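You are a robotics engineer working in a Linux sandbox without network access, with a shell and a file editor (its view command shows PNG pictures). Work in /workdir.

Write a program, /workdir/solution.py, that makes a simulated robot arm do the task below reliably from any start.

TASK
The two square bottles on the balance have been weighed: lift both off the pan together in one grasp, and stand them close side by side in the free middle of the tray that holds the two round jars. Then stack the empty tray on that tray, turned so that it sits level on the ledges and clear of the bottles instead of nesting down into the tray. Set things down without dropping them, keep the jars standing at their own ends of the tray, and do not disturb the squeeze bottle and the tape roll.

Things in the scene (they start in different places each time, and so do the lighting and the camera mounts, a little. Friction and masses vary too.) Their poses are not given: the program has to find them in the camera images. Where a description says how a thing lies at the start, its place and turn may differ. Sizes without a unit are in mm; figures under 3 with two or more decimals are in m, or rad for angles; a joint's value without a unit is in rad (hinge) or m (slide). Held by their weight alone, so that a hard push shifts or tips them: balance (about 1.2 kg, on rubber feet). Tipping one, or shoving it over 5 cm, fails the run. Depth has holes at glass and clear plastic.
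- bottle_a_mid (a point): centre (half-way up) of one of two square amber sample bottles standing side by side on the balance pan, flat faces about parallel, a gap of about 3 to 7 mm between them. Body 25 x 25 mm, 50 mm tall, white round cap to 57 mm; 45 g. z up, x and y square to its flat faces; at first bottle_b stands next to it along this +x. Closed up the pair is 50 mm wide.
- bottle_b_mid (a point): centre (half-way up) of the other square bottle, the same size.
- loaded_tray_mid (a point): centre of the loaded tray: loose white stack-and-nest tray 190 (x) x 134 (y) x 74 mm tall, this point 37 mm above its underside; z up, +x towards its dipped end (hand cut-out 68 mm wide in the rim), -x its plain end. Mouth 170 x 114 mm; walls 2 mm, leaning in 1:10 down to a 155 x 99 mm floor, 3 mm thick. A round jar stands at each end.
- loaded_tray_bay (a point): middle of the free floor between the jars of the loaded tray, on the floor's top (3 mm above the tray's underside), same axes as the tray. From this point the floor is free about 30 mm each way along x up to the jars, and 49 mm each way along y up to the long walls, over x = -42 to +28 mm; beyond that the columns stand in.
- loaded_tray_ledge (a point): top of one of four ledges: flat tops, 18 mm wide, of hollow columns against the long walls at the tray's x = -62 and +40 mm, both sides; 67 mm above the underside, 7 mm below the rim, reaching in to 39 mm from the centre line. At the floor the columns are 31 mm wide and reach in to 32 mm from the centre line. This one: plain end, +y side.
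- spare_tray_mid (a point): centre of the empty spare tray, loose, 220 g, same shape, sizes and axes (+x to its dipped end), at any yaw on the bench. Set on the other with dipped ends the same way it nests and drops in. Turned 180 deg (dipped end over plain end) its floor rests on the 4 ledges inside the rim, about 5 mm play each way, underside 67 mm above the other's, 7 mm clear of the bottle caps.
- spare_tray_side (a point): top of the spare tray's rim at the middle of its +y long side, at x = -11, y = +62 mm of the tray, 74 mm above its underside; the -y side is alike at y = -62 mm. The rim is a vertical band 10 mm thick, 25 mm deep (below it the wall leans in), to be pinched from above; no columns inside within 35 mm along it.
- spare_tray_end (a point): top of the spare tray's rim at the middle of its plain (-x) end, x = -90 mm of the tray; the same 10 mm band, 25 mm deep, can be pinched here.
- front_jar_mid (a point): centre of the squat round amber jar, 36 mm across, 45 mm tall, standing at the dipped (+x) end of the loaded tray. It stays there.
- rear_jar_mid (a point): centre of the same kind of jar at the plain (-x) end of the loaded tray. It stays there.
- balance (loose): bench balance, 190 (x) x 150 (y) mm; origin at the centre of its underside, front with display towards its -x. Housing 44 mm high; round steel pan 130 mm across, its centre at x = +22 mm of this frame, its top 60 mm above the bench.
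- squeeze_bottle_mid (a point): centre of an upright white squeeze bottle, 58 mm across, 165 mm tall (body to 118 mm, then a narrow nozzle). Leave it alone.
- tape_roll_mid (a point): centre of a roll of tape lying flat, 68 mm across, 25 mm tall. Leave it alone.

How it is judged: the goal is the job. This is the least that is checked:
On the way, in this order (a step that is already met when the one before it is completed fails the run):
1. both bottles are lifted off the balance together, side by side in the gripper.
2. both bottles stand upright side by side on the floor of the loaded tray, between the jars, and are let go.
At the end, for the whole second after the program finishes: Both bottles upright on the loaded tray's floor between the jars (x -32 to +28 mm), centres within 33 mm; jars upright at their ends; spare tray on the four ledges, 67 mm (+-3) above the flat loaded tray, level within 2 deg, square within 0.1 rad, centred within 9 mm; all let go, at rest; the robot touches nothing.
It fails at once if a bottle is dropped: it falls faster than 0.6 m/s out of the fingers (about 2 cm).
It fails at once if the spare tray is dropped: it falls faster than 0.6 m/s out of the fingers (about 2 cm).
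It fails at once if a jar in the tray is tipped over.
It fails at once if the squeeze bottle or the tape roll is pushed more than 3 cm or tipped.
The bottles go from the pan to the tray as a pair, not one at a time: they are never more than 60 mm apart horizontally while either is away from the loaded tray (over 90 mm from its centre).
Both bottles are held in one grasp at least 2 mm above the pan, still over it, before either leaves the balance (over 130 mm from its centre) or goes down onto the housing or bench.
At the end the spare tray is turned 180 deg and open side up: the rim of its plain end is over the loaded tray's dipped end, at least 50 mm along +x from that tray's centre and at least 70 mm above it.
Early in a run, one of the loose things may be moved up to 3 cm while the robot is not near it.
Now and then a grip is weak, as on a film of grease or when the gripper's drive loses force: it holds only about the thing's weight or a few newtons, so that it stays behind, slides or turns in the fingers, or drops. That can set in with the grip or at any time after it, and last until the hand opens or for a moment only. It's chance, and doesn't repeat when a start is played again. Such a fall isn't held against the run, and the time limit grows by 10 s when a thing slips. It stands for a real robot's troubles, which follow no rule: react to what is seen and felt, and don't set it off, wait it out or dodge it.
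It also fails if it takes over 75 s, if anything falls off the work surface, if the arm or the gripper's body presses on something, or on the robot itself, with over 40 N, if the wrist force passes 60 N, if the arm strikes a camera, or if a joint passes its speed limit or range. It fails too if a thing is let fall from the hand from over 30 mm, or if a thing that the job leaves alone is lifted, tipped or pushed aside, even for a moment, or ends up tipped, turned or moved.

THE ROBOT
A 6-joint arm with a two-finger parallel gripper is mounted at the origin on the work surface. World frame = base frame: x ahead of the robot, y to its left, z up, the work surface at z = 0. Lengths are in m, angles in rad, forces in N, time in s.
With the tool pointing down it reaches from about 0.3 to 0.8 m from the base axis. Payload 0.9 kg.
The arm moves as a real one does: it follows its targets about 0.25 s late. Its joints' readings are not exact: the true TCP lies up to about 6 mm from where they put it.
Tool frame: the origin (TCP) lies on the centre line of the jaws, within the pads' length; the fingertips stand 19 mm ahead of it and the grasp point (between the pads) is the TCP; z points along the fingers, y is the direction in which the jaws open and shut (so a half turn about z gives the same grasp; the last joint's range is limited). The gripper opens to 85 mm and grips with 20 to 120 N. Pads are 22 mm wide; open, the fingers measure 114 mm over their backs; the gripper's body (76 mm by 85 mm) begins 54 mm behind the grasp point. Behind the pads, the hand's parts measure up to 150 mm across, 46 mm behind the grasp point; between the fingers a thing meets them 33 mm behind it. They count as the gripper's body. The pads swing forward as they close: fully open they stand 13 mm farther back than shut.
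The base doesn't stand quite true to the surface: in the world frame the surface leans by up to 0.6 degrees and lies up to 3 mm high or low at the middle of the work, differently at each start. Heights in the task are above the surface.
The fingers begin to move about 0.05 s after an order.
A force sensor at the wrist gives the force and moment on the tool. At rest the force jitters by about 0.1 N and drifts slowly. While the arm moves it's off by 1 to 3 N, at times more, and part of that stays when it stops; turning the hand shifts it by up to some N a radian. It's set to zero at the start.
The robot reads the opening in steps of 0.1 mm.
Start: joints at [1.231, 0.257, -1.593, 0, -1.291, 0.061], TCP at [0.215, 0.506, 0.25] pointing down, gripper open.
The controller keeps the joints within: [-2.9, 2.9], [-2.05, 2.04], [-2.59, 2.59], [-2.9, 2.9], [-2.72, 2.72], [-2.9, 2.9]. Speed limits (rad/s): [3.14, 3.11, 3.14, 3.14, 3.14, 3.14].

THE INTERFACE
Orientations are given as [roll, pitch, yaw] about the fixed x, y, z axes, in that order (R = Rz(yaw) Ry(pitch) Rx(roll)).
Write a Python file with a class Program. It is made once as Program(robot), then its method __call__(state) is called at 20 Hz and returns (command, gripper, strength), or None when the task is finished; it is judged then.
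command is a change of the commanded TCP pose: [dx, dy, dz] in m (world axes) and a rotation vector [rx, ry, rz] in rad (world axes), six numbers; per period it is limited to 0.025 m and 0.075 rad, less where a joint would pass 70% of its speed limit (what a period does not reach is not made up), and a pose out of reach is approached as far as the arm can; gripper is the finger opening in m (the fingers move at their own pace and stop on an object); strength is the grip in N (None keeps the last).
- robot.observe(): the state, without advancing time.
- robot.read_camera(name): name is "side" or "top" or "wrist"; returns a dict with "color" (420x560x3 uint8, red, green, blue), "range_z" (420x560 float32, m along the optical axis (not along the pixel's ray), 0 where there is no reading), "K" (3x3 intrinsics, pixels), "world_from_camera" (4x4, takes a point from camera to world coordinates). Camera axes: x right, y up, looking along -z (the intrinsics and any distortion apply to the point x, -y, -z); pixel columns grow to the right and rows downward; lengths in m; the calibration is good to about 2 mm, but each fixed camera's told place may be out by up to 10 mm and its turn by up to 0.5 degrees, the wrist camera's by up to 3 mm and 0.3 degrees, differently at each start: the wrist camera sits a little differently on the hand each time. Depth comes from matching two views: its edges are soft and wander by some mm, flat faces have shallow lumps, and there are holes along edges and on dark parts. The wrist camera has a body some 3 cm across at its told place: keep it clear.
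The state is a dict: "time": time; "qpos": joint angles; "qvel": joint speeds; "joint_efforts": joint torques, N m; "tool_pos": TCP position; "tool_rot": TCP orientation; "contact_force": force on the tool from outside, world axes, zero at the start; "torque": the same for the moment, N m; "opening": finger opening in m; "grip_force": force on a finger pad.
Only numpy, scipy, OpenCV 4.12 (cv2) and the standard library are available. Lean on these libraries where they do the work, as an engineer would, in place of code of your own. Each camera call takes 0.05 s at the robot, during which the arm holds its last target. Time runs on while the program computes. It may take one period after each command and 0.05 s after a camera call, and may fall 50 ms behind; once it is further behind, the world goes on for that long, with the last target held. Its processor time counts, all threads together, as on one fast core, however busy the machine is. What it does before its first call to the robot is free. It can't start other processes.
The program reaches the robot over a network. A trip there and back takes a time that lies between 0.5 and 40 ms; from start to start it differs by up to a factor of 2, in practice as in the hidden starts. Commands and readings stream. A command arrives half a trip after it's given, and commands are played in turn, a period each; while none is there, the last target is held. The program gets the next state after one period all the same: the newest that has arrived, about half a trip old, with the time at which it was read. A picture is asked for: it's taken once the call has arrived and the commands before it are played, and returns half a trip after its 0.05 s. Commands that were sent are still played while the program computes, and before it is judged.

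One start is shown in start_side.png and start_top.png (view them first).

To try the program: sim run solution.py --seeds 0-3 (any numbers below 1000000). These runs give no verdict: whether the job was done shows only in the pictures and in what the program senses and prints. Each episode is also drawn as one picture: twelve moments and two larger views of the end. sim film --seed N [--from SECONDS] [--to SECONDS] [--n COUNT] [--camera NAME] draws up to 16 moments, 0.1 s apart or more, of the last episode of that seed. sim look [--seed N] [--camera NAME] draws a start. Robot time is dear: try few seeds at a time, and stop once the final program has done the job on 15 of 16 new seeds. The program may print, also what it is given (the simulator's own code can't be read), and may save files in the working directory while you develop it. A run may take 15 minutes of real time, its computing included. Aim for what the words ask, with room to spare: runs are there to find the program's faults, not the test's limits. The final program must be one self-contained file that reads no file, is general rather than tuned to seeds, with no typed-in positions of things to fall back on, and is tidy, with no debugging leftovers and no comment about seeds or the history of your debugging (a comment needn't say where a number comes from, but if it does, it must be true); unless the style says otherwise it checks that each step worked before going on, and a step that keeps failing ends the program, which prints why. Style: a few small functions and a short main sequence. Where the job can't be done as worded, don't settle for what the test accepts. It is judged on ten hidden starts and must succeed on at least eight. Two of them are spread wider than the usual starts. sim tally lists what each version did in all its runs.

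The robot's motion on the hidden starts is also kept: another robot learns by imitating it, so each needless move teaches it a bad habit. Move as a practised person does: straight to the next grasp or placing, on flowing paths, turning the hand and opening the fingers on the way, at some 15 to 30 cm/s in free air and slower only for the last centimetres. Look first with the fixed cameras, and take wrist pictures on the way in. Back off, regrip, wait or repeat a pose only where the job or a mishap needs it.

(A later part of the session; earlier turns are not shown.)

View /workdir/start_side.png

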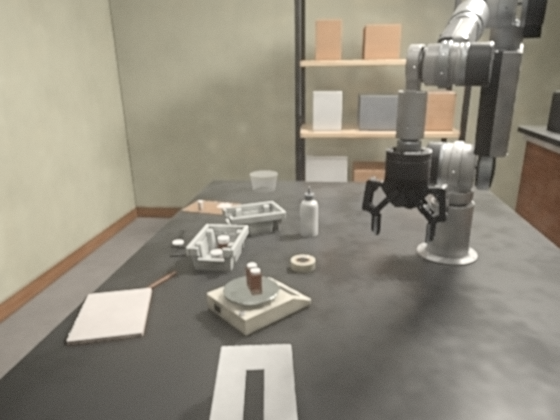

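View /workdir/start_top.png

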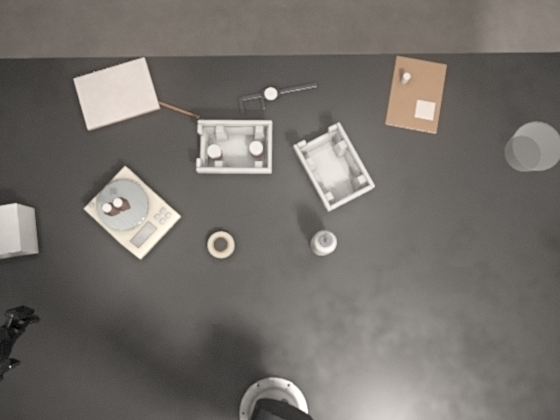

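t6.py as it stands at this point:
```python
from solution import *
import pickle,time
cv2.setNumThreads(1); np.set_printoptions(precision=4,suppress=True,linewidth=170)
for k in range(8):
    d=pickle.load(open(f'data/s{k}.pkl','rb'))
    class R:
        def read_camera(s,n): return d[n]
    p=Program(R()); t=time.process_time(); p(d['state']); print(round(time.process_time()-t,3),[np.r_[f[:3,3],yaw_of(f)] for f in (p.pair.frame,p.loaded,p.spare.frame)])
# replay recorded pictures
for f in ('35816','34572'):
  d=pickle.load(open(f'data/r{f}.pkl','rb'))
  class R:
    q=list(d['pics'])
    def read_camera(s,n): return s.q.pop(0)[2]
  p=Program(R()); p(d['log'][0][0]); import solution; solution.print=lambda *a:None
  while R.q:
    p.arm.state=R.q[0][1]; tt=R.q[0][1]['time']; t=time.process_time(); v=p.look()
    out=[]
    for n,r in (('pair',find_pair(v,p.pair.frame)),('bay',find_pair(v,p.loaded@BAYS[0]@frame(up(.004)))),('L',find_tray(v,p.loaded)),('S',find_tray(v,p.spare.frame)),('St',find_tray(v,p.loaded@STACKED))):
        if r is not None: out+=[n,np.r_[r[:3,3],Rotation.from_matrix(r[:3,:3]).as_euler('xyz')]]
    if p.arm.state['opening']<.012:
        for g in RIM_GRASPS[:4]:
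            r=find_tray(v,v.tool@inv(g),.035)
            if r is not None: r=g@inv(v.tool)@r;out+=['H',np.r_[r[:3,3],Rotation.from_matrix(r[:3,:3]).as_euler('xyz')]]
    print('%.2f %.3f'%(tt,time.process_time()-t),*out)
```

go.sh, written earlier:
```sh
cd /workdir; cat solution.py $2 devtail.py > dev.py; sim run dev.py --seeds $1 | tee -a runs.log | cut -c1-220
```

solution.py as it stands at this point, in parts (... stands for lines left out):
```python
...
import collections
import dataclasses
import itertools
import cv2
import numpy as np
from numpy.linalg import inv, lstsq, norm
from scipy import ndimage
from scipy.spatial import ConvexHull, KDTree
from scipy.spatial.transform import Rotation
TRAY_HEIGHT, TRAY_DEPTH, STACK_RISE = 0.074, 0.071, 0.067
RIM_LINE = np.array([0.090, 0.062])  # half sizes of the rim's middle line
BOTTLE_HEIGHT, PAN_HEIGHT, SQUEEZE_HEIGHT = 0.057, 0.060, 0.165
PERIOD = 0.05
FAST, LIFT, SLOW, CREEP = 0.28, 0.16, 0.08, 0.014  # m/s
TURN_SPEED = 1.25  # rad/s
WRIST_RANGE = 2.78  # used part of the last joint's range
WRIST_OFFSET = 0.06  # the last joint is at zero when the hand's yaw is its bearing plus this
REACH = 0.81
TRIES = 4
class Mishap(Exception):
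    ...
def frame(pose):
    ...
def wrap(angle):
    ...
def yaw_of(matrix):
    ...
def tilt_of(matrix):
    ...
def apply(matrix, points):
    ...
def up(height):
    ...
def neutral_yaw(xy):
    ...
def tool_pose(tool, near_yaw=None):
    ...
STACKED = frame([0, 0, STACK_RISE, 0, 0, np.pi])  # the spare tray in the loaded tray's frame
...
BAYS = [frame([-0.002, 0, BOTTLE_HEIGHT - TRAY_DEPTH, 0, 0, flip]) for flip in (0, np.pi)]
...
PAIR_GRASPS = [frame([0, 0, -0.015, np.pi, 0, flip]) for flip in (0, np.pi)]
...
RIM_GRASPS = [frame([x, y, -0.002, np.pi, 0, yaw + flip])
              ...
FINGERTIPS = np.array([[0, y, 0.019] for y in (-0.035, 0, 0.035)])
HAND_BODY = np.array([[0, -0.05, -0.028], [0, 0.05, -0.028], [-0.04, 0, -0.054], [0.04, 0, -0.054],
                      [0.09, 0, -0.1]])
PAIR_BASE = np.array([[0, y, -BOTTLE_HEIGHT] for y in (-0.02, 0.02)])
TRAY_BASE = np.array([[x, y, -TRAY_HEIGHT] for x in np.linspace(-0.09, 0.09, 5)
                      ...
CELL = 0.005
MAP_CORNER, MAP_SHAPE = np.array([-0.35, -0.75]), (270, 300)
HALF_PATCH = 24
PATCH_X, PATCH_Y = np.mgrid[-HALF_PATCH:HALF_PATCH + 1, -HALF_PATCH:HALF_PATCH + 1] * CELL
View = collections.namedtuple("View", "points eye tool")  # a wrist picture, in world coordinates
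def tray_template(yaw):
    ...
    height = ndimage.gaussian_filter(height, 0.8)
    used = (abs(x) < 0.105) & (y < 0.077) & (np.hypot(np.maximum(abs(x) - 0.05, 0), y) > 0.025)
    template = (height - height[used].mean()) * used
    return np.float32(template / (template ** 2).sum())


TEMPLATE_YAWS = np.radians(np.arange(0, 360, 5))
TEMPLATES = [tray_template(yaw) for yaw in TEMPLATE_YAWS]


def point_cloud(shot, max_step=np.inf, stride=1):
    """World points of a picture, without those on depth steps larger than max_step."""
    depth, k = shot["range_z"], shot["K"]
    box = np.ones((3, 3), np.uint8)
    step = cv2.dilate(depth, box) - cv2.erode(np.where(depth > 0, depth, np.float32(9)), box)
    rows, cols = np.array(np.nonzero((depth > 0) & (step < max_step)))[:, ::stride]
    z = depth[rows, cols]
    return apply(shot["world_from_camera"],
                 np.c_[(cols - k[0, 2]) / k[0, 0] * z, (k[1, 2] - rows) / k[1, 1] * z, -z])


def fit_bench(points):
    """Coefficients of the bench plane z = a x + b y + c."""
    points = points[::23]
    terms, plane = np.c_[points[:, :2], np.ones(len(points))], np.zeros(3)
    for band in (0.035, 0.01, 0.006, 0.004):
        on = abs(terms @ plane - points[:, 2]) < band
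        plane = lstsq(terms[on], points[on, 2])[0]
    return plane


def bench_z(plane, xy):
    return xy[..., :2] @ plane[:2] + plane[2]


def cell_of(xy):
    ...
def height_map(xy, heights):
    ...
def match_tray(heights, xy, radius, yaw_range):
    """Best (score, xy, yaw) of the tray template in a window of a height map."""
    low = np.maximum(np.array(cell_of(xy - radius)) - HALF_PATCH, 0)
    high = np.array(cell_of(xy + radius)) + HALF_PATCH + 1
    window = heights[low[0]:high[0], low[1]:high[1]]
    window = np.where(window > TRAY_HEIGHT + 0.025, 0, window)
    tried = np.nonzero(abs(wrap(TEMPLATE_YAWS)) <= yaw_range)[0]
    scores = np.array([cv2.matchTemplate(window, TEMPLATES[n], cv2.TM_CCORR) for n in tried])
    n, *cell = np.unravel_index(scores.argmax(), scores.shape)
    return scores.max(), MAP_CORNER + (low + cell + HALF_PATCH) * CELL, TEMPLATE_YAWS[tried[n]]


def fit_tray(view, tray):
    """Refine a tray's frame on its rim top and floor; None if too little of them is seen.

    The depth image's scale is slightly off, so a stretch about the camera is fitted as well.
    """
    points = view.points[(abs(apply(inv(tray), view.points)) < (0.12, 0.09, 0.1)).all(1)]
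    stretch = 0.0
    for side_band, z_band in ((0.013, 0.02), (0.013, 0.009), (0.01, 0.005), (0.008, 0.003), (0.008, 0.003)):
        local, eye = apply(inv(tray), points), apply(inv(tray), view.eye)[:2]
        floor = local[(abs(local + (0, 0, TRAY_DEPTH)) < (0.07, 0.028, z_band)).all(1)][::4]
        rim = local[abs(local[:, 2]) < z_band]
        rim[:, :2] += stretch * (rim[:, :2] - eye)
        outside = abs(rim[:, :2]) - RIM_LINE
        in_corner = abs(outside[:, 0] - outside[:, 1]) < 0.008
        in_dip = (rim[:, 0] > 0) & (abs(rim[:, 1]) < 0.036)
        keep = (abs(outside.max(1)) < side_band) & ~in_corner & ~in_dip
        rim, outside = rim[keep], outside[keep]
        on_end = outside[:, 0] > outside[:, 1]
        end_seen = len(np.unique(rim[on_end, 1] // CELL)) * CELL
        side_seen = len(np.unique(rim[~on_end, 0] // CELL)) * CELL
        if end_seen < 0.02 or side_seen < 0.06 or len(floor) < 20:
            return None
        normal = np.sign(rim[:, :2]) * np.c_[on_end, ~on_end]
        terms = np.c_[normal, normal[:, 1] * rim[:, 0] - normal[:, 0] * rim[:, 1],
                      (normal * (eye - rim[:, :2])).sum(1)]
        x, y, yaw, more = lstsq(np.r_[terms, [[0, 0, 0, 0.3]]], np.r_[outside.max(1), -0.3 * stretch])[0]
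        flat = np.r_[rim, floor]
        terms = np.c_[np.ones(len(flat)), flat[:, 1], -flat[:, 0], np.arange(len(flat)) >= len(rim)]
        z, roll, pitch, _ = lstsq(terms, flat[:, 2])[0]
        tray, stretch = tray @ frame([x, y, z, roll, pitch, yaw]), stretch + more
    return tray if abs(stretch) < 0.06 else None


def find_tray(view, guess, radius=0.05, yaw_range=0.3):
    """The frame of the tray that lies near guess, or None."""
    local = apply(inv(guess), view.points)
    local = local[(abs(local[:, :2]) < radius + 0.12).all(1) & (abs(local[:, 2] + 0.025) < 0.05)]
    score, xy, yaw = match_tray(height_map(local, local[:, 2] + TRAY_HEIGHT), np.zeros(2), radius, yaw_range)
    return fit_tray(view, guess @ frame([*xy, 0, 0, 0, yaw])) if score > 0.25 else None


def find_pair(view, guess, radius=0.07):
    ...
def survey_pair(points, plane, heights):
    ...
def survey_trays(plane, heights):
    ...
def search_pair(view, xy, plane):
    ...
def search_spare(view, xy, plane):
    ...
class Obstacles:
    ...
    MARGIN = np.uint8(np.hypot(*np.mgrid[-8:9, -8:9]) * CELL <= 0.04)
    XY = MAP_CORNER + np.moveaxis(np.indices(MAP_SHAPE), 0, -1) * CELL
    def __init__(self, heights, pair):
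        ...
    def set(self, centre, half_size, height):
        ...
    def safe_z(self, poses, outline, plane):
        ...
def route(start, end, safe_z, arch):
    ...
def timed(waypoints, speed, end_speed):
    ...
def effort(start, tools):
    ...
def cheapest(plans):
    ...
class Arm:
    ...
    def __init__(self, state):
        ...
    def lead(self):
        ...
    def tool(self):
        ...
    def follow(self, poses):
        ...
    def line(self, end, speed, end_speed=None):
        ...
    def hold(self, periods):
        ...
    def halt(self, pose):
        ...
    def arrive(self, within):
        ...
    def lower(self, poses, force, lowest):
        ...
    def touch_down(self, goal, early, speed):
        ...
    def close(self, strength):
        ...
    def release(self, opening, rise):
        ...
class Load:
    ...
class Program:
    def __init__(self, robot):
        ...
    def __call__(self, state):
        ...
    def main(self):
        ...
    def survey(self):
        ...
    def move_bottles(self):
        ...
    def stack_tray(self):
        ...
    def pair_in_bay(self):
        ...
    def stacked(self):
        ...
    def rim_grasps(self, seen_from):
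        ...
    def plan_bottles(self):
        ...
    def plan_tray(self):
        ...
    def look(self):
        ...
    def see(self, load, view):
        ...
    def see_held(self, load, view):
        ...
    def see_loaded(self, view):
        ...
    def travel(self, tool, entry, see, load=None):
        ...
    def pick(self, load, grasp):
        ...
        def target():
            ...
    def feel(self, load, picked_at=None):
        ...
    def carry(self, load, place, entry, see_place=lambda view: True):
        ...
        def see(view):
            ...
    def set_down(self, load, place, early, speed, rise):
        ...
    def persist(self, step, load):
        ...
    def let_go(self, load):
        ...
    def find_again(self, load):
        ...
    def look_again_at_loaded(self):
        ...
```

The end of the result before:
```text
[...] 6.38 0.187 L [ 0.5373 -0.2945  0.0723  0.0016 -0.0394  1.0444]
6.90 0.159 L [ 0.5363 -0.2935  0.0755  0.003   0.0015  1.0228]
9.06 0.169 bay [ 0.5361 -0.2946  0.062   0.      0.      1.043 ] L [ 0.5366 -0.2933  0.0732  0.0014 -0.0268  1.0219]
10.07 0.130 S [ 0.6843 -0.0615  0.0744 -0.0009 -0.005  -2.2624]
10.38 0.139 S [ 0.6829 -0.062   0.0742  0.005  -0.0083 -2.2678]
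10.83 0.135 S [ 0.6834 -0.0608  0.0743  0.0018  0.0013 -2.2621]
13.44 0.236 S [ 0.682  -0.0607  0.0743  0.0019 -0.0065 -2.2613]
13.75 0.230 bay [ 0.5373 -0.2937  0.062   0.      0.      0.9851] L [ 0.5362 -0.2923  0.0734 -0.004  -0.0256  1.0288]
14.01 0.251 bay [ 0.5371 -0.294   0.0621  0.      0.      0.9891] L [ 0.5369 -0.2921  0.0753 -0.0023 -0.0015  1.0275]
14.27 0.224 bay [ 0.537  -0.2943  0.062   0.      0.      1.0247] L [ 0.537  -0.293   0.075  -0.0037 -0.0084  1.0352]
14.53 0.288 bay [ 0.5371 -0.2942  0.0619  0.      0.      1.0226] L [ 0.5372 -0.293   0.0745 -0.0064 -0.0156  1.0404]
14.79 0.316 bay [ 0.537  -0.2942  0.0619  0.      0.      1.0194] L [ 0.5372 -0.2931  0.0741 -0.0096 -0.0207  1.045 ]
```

```bash
cd /workdir; python3 - <<'E'
s=open('solution.py').read()
a=s.index('    stretch = 0.0\n'); b=s.index('def find_tray')
s=s[:a]+'''    stretch = 0.0
    for side_band, z_band in ((0.012, 0.02), (0.011, 0.01), (0.009, 0.005), (0.008, 0.003), (0.008, 0.003)):
        local, eye = apply(inv(tray), points), apply(inv(tray), view.eye)[:2]
        floor = local[(abs(local + (0, 0, TRAY_DEPTH)) < (0.07, 0.028, z_band)).all(1)][::3]
        rim = local[abs(local[:, 2]) < z_band]
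        rim[:, :2] += stretch * (rim[:, :2] - eye)
        outside = abs(rim[:, :2]) - RIM_LINE
        in_corner = abs(outside[:, 0] - outside[:, 1]) < 0.008
        in_dip = (rim[:, 0] > 0) & (abs(rim[:, 1]) < 0.04)
        keep = (abs(outside.max(1)) < side_band) & ~in_corner & ~in_dip
        rim, outside = rim[keep], outside[keep]
        on_end = outside[:, 0] > outside[:, 1]
        end_seen = len(np.unique(rim[on_end, 1] // CELL)) * CELL
        side_seen = len(np.unique(rim[~on_end, 0] // CELL)) * CELL
        if end_seen < 0.015 or side_seen < 0.06 or len(floor) < 20:
            return None
        normal = np.sign(rim[:, :2]) * np.c_[on_end, ~on_end]
        terms = np.c_[normal, normal[:, 1] * rim[:, 0] - normal[:, 0] * rim[:, 1],
                      (normal * (eye - rim[:, :2])).sum(1)]
        x, y, yaw, more = shift = lstsq(np.r_[terms, [[0, 0, 0, 0.3]]], np.r_[outside.max(1), -0.3 * stretch])[0]
        top = rim[abs(outside.max(1) - terms @ shift) < 0.003]
        flat = np.r_[top, floor]
        terms = np.c_[np.ones(len(flat)), flat[:, 1], -flat[:, 0], np.arange(len(flat)) >= len(top)]
        z, roll, pitch, _ = robust_solve(terms, flat[:, 2], 0.001)
        tray, stretch = tray @ frame([x, y, z, roll, pitch, yaw]), stretch + more
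    return tray if abs(stretch) < 0.06 else None


'''+s[b:]
s=s.replace('''def fit_bench(points):
    """Coefficients of the bench plane z = a x + b y + c."""
    points = points[::23]
    terms, plane = np.c_[points[:, :2], np.ones(len(points))], np.zeros(3)
    for band in (0.035, 0.01, 0.006, 0.004):
        on = abs(terms @ plane - points[:, 2]) < band
        plane = lstsq(terms[on], points[on, 2])[0]
    return plane
''','''def robust_solve(terms, values, noise):
    """Linear least squares that gives little weight to residuals well above noise."""
    weights = np.ones(len(values))
    for _ in range(5):
        solution = lstsq(terms * weights[:, None], values * weights)[0]
        weights = 1 / np.hypot(1, (terms @ solution - values) / noise)
    return solution


def fit_bench(points):
    """Coefficients of the bench plane z = a x + b y + c."""
    points = points[abs(points[:, 2]) < 0.04][::23]
    return robust_solve(np.c_[points[:, :2], np.ones(len(points))], points[:, 2], 0.003)
''')
s=s.replace("TEMPLATES = [tray_template(yaw) for yaw in TEMPLATE_YAWS]","TEMPLATES = np.array([tray_template(yaw) for yaw in TEMPLATE_YAWS])")
s=s.replace("""    scores = np.array([cv2.matchTemplate(window, TEMPLATES[n], cv2.TM_CCORR) for n in tried])
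""","""    patches = np.lib.stride_tricks.sliding_window_view(window, PATCH_X.shape)
    scores = np.tensordot(TEMPLATES[tried], patches, axes=((1, 2), (2, 3)))
""")
open('solution.py','w').write(s)
E
OMP_NUM_THREADS=1 python3 t6.py | grep -v "bay error"
```

```text
0.182 [array([ 0.5767, -0.293 ,  0.1177, -0.128 ]), array([0.65  , 0.23  , 0.0786, 2.0071]), array([ 0.58  , -0.085 ,  0.0763,  2.4435])]
0.158 [array([0.5834, 0.3398, 0.1145, 0.3336]), array([ 0.605 , -0.215 ,  0.073 ,  1.8326]), array([0.485 , 0.03  , 0.0714, 0.8727])]
0.134 [array([ 0.6421, -0.0493,  0.1237,  0.7671]), array([ 0.595 ,  0.28  ,  0.0833, -0.3491]), array([ 0.46  , -0.37  ,  0.0769,  2.9671])]
0.146 [array([0.5578, 0.2315, 0.1144, 0.0203]), array([ 0.53  , -0.285 ,  0.0678,  1.0472]), array([ 0.655 , -0.045 ,  0.0684, -2.2689])]
0.206 [array([ 0.5489, -0.0098,  0.112 ,  0.6211]), array([ 0.625 ,  0.245 ,  0.0681, -0.6109]), array([ 0.46  , -0.345 ,  0.0702, -1.6581])]
0.157 [array([ 0.481 , -0.3135,  0.1105,  0.7148]), array([0.605 , 0.015 , 0.0706, 1.7453]), array([ 0.395 ,  0.38  ,  0.0742, -2.0071])]
0.134 [array([ 0.6503, -0.2204,  0.1221, -0.0086]), array([ 0.535 , -0.02  ,  0.0789, -1.5708]), array([ 0.445 ,  0.22  ,  0.0782, -0.3491])]
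0.131 [array([ 0.5818, -0.2304,  0.1186,  0.9989]), array([ 0.485 ,  0.315 ,  0.0786, -0.6981]), array([0.605 , 0.015 , 0.0777, 2.9671])]
3.50 0.086 pair [ 0.5723 -0.2917  0.1224  0.      0.     -0.1396] S [ 0.5787 -0.0967  0.0811 -0.0089 -0.0012  2.4575]
3.82 0.117 pair [ 0.5736 -0.2928  0.1227  0.      0.     -0.1584] S [ 0.5797 -0.0972  0.0812 -0.0077 -0.0008  2.4591]
4.18 0.092 pair [ 0.5739 -0.2938  0.1228  0.      0.     -0.1338]
7.60 0.084 L [ 0.6416  0.2341  0.0829 -0.002  -0.006   2.058 ]
7.92 0.088 L [ 0.641   0.2339  0.0827 -0.0029 -0.0063  2.0606]
8.43 0.084 L [ 0.6408  0.2341  0.0827 -0.003  -0.0055  2.06  ]
10.63 0.101 bay [0.6419 0.2342 0.0683 0.     0.     2.044 ] L [ 0.6407  0.2347  0.0822 -0.0026 -0.0046  2.0621]
12.69 0.106 L [ 0.641   0.2342  0.0837 -0.0074 -0.0111  2.0571] S [ 0.5759 -0.0957  0.0773 -0.0392  0.0082  2.4547]
13.00 0.107 S [ 0.5771 -0.0941  0.0794 -0.0157  0.0014  2.4548]
13.46 0.097 S [ 0.5772 -0.095   0.0798 -0.0147  0.0011  2.4576]
17.12 0.220 bay [0.6428 0.233  0.0691 0.     0.     1.9217] L [ 0.6411  0.2332  0.0829 -0.0016 -0.0068  2.0582] H [ 0.0088  0.0007 -0.0034 -0.0101 -0.0002  0.0022]
17.43 0.210 L [ 0.6409  0.2333  0.0828 -0.0006 -0.0059  2.059 ] H [ 0.0088  0.0007 -0.0034 -0.0101  0.0001  0.0036]
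19.84 0.095 St [ 0.6452  0.2354  0.1493  0.0008  0.0062 -1.0788]
1.98 0.047 pair [ 0.5618  0.2279  0.1185  0.      0.     -0.0032]
2.30 0.048 pair [0.5633 0.2276 0.1187 0.     0.     0.0143]
2.66 0.049 pair [0.5646 0.2272 0.1188 0.     0.     0.0011]
6.08 0.092 L [ 0.5357 -0.293   0.0755  0.0085 -0.0065  1.0257] S [ 0.6845 -0.0631  0.0747 -0.0042 -0.0085 -2.2698]
6.38 0.077 L [ 0.5363 -0.2927  0.0761  0.0043  0.0044  1.0252]
6.90 0.087 L [ 0.5363 -0.2934  0.076   0.003   0.0031  1.0228]
9.06 0.100 bay [ 0.5361 -0.2946  0.062   0.      0.      1.043 ] L [ 0.5369 -0.2931  0.0762  0.0033  0.0067  1.0266]
10.07 0.082 S [ 0.6843 -0.0616  0.0748 -0.0024 -0.0045 -2.2622]
10.38 0.121 S [ 0.6833 -0.0615  0.0748 -0.0015 -0.0037 -2.2632]
10.83 0.162 S [ 0.6834 -0.0608  0.0749 -0.0017 -0.0018 -2.2623]
13.44 0.176 S [ 0.6821 -0.0607  0.0748 -0.0013 -0.0055 -2.2609]
13.75 0.156 bay [ 0.5373 -0.2937  0.062   0.      0.      0.9851] L [ 0.5366 -0.2916  0.0762  0.0004  0.0069  1.0243]
14.01 0.166 bay [ 0.5371 -0.294   0.0621  0.      0.      0.9891] L [ 0.5368 -0.2919  0.0761  0.0016  0.0054  1.0226]
14.27 0.170 bay [ 0.537  -0.2943  0.062   0.      0.      1.0247] L [ 0.5367 -0.2926  0.0761  0.0014  0.0053  1.0225]
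14.53 0.171 bay [ 0.5371 -0.2942  0.0619  0.      0.      1.0226] L [ 0.5367 -0.2926  0.0761  0.0014  0.0045  1.0217]
14.79 0.170 bay [ 0.537  -0.2942  0.0619  0.      0.      1.0194] L [ 0.5367 -0.2925  0.0761  0.0012  0.0049  1.022 ]
```

```bash
cd /workdir; bash go.sh 0-3
```

```text
seed 0: ran (20.24 s, 0.07 s of it while the program computed)
  peaks (forces smoothed over 0.04 s; joint_speed as a share of its limit): {'wrist_N': 15.25, 'joint_speed': 0.33}
  printed:
     0.00 bay error [-0.441   0.2874  0.0531  0.      0.     -2.1351]
     3.23 see the pair of bottles [ 0.5723 -0.2917  0.1224  0.      0.     -0.1498]
     3.60 see the pair of bottles [ 0.5733 -0.2926  0.1227  0.      0.     -0.1513]
     3.97 see the pair of bottles [ 0.574  -0.2939  0.1228  0.      0.     -0.1258]
     5.18 grip 0.049385000000000005 33.08933615684509
     7.13 held [ 0.0005  0.0009 -0.0131  3.1469 -0.0024  0.0251]
     7.13 loaded [ 0.6417  0.2342  0.0829  6.2797 -0.0069  2.058 ]
     7.50 held [ 0.0007  0.0009 -0.0131  3.1475 -0.0024  0.021 ]
     7.50 loaded [ 0.6411  0.234   0.0826  6.2799 -0.0059  2.0604]
     7.96 held [ 0.0005  0.001  -0.0131  3.1505 -0.009   0.0269]
     7.96 loaded [ 0.6406  0.2342  0.0827  6.28   -0.005   2.0596]
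     9.37 touch -0.0006570543767688564
    10.02 loaded [ 0.6406  0.2348  0.0822  6.2807 -0.0033  2.0594]
    10.02 see the pair of bottles [0.6421 0.2334 0.0682 0.     0.     2.0569]
    10.02 bay error [ 0.     -0.0007  0.0001  0.0025  0.0034 -0.0024]
    10.02 stack error [ 0.254  -0.2036 -0.0716  0.0036  0.0022 -2.7575]
    12.03 see the spare tray [ 0.5758 -0.096   0.0777  6.2487  0.0041  2.461 ]
    12.38 see the spare tray [ 0.5771 -0.0942  0.0794  6.2674 -0.      2.4578]
    12.74 see the spare tray [ 0.5774 -0.095   0.0798  6.2682  0.001   2.4588]
    13.90 grip 0.007973000000000001 82.03515887260437
    16.20 held [-0.0027  0.0627  0.0009  3.1309 -0.0002  3.1414]
    16.56 held [-0.0027  0.0627  0.001   3.1308 -0.     -3.1415]
    18.02 touch -0.000397696662434055
    18.88 see the spare tray [ 0.6415  0.2353  0.1492  0.0006  0.0058 -1.0784]
    18.88 stack error [-0.0002  0.0012 -0.      6.2813  0.0025  0.0038]
    id 35816
seed 1: ran (24.19 s, 0.17 s of it while the program computed)
  peaks (forces smoothed over 0.04 s; joint_speed as a share of its limit): {'wrist_N': 12.64, 'joint_speed': 0.32}
  printed:
     0.00 bay error [ 0.4632  0.2341  0.0606  0.      0.     -1.0269]
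     1.78 see the pair of bottles [0.5615 0.2278 0.1185 0.     0.     0.0026]
     2.15 see the pair of bottles [0.5635 0.2278 0.1187 0.     0.     0.0149]
     2.51 see the pair of bottles [0.5648 0.2273 0.1189 0.     0.     0.0124]
     3.73 grip 0.049385000000000005 33.35560977458954
     5.62 held [ 0.0004 -0.0015 -0.0136  3.1466 -0.0023 -0.0025]
     5.62 loaded [ 0.5359 -0.2929  0.0759  0.005   0.0049  1.0226]
     5.98 held [ 0.0004 -0.0013 -0.0136  3.1461 -0.0004 -0.0057]
     5.98 loaded [ 0.5362 -0.2926  0.076   0.0048  0.0027  1.0258]
     6.45 held [ 0.0004 -0.0016 -0.0135  3.1432  0.0007 -0.0034]
     6.45 loaded [ 0.5364 -0.2933  0.076   0.0031  0.0018  1.0215]
     7.81 touch -1.3343512071113672e-05
     8.46 loaded [ 0.5367 -0.2932  0.0762  0.0033  0.0064  1.0245]
     8.46 see the pair of bottles [ 0.5351 -0.2955  0.062   0.      0.      1.032 ]
     8.46 bay error [-0.0008  0.0001 -0.0002  6.2799 -0.0063  0.0076]
     8.46 stack error [-0.2735 -0.0279 -0.0732  0.0023  0.0068 -0.1518]
     9.42 see the spare tray [ 0.6842 -0.062   0.0748  6.2808 -0.0055 -2.2652]
     9.78 see the spare tray [ 0.6834 -0.0615  0.0748  6.2814 -0.0041 -2.2638]
    10.13 see the spare tray [ 0.6833 -0.061   0.0749  6.2812 -0.0019 -2.2626]
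    11.34 grip 0.008092 80.82163095474243
    11.59 WEAK 21.5478578209877 0.00952
    11.59 Try 1: the grip on the spare tray went weak
    11.64 WEAK 18.683683276176453 0.00952
    11.69 WEAK 17.66871750354767 0.00952
    11.74 WEAK 15.870449244976044 0.00952
    11.79 WEAK 13.636668920516968 0.00952
    11.84 WEAK 11.76404982805252 0.00952
    11.89 WEAK 10.397024005651474 0.00952
    11.94 WEAK 16.174469590187073 0.009282
    11.99 WEAK 17.344191670417786 0.009282
    12.04 WEAK 17.35224097967148 0.009282
    12.09 WEAK 17.343408465385437 0.009282
    12.14 WEAK 17.331824898719788 0.009282
    12.19 WEAK 17.99555540084839 0.009282
    12.24 WEAK 19.046349227428436 0.009282
    12.29 WEAK 20.417797565460205 0.009282
    12.29 touch 0.013765200115339701
    13.29 again [ 0.6829 -0.0607  0.0748  6.2821 -0.0017 -2.2579]
    13.29 stack error [-0.2745  0.0041 -0.0666  0.0013  0.0051 -0.1408]
    13.70 see the spare tray [ 0.6827 -0.0606  0.0748  6.2823 -0.0016 -2.2573]
    14.06 see the spare tray [ 0.6829 -0.0607  0.0749  6.2815 -0.0024 -2.26  ]
    15.22 grip 0.008092 80.9261155128479
    15.47 WEAK 22.68420249223709 0.00952
    15.47 Try 2: the grip on the spare tray went weak
    15.52 WEAK 20.437197983264923 0.00952
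    15.57 WEAK 19.32592660188675 0.00952
    15.62 WEAK 17.416358292102814 0.00952
    15.67 WEAK 15.009886622428894 0.00952
    15.72 WEAK 12.966582030057907 0.00952
    15.77 WEAK 11.459345072507858 0.00952
    15.82 WEAK 17.753910720348358 0.009282
    15.87 WEAK 19.038782715797424 0.009163000000000001
    15.92 WEAK 19.0468230843544 0.009163000000000001
    15.97 WEAK 19.038997292518616 0.009163000000000001
    16.02 WEAK 19.021629989147186 0.009163000000000001
    16.07 WEAK 19.56848055124283 0.009163000000000001
    16.07 touch 0.015832728151814343
    16.97 again [ 0.6821 -0.0599  0.0749  6.2807 -0.0019 -2.2571]
    16.97 stack error [-0.2748  0.003  -0.0666  6.283   0.0049 -0.14  ]
    17.38 see the spare tray [ 0.682  -0.0601  0.0749  6.2815 -0.0012 -2.2557]
    17.74 see the spare tray [ 0.6823 -0.0602  0.0749  6.2817 -0.002  -2.258 ]
    18.91 grip 0.008092 80.9519112110138
    20.16 held [-0.0037 -0.0636  0.0002  3.1457  0.0001  3.1351]
    20.52 held [-0.0037 -0.0636  0.0002  3.1454  0.0002  3.1357]
    21.98 touch -0.0002832509227778113
    22.83 see the spare tray [ 0.5371 -0.2923  0.1429  6.2821 -0.0032 -2.1179]
    22.83 stack error [-0.0005 -0.0003 -0.0002  0.0021  0.0032 -0.0007]
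    id 34572
seed 2: ran (19.52 s, 0.12 s of it while the program computed)
  peaks (forces smoothed over 0.04 s; joint_speed as a share of its limit): {'wrist_N': 16.71, 'joint_speed': 0.41}
  printed:
     0.00 bay error [ 0.1589 -0.2933  0.0544  0.      0.      1.1162]
     2.63 see the pair of bottles [ 0.6336 -0.0472  0.1181  0.      0.      0.7117]
     3.00 see the pair of bottles [ 0.6348 -0.0464  0.1181  0.      0.      0.7755]
     3.36 see the pair of bottles [ 0.635  -0.0477  0.1181  0.      0.      0.7077]
     4.57 grip 0.049504 33.167951703071594
     5.82 held [-0.0004  0.0004 -0.0136  3.1403 -0.0023 -0.0471]
     5.82 loaded [ 0.5825  0.2816  0.0728  6.2316 -0.0104 -0.3523]
     6.17 held [-0.0003  0.0004 -0.0137  3.1385 -0.0034 -0.0362]
     6.17 loaded [ 0.583   0.2822  0.0768  0.0078 -0.0038 -0.3516]
     6.73 held [-0.0003  0.0004 -0.0136  3.1318 -0.0075 -0.0404]
     6.73 loaded [ 0.5813  0.2826  0.0768  0.0091 -0.0058 -0.3538]
     8.10 touch 0.0003194205468612238
     8.75 loaded [ 0.5812  0.2822  0.0771  0.0093 -0.0026 -0.3494]
     8.75 see the pair of bottles [ 0.5805  0.2837  0.0629  0.      0.     -0.3497]
     8.75 bay error [ 0.0008  0.001  -0.0002  6.2739  0.0026 -0.0003]
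     8.75 stack error [-0.1094  0.6543 -0.0615  0.0087 -0.0042  0.1749]
    10.86 see the spare tray [ 0.4655 -0.356   0.0723  0.0013  0.0077  2.9754]
    11.22 see the spare tray [ 0.4659 -0.3572  0.072   6.2763  0.0081  2.9802]
    11.58 see the spare tray [ 0.4663 -0.3579  0.0721  6.2777  0.0079  2.9782]
    12.74 grip 0.008211 80.37522554397583
    15.49 held [-0.0033  0.0623 -0.      3.1372  0.0006 -3.14  ]
    15.85 held [-0.0033  0.0623  0.      3.1368  0.0005 -3.1393]
    17.31 touch -0.00012614681239531134
    18.16 see the spare tray [0.5814 0.2816 0.1438 6.2718 0.0047 2.793 ]
    18.16 stack error [-0.0005 -0.0001 -0.0003  6.281   0.002   0.0009]
    id 34824
seed 3: ran (18.1 s, 0.2 s of it while the program computed)
  peaks (forces smoothed over 0.04 s; joint_speed as a share of its limit): {'wrist_N': 14.86, 'joint_speed': 0.32}
  printed:
     0.00 bay error [ 0.5435 -0.1227  0.0555  0.      0.     -1.499 ]
     1.63 see the pair of bottles [0.5794 0.3511 0.1205 0.     0.     0.3836]
     1.99 see the pair of bottles [0.5812 0.3511 0.1206 0.     0.     0.3826]
     2.36 see the pair of bottles [0.5821 0.3508 0.1207 0.     0.     0.3838]
     3.57 grip 0.049385000000000005 32.5428432226181
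     5.82 held [ 0.0001  0.0002 -0.0135  3.1397 -0.0021  0.0529]
     5.82 loaded [ 0.6054 -0.2024  0.0753  6.2624 -0.0016  1.8175]
     6.17 held [ 0.0001  0.0001 -0.0135  3.1382 -0.0032  0.0468]
     6.17 loaded [ 0.6056 -0.2021  0.0758  6.2645 -0.0009  1.8191]
     6.63 held [ 0.0001  0.0002 -0.0135  3.1193 -0.004   0.0462]
     6.63 loaded [ 0.606  -0.2025  0.0759  6.2657  0.0003  1.8183]
     8.00 touch 0.0003089826700363729
     8.65 loaded [ 0.606  -0.2025  0.0759  6.2651  0.0002  1.814 ]
     8.65 see the pair of bottles [ 0.6085 -0.2044  0.0619  0.      0.     -1.3209]
     8.65 bay error [-0.0005 -0.0017 -0.      6.2651  0.0003 -3.1349]
     8.65 stack error [-0.2548 -0.0615 -0.0703  0.0108  0.0145  2.2004]
    10.16 see the spare tray [ 0.5076  0.0329  0.0726  6.2377 -0.0111  0.8915]
    10.52 see the spare tray [ 0.5081  0.032   0.0747  6.2703 -0.012   0.8875]
    10.88 see the spare tray [ 0.5074  0.0327  0.075   6.2742 -0.0128  0.889 ]
    12.09 grip 0.008092 81.19295597076416
    13.99 held [ 0.0025 -0.0626  0.0032  3.0842 -0.0004  0.0129]
    14.35 held [ 0.0024 -0.0627  0.0035  3.0803  0.0003  0.013 ]
    15.82 touch -0.0006135803790990324
    16.67 see the spare tray [ 0.6076 -0.2016  0.143   0.0149 -0.0022 -1.3135]
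    16.67 stack error [-0.0005  0.003   0.0001  6.28   -0.0017  0.0142]
    id 35067
seed 0 drawn, picture: /workdir/pics/film_16_0.png
seed 1 drawn, picture: /workdir/pics/film_16_1.png
seed 2 drawn, picture: /workdir/pics/film_16_2.png
seed 3 drawn, picture: /workdir/pics/film_16_3.png
4 run
```

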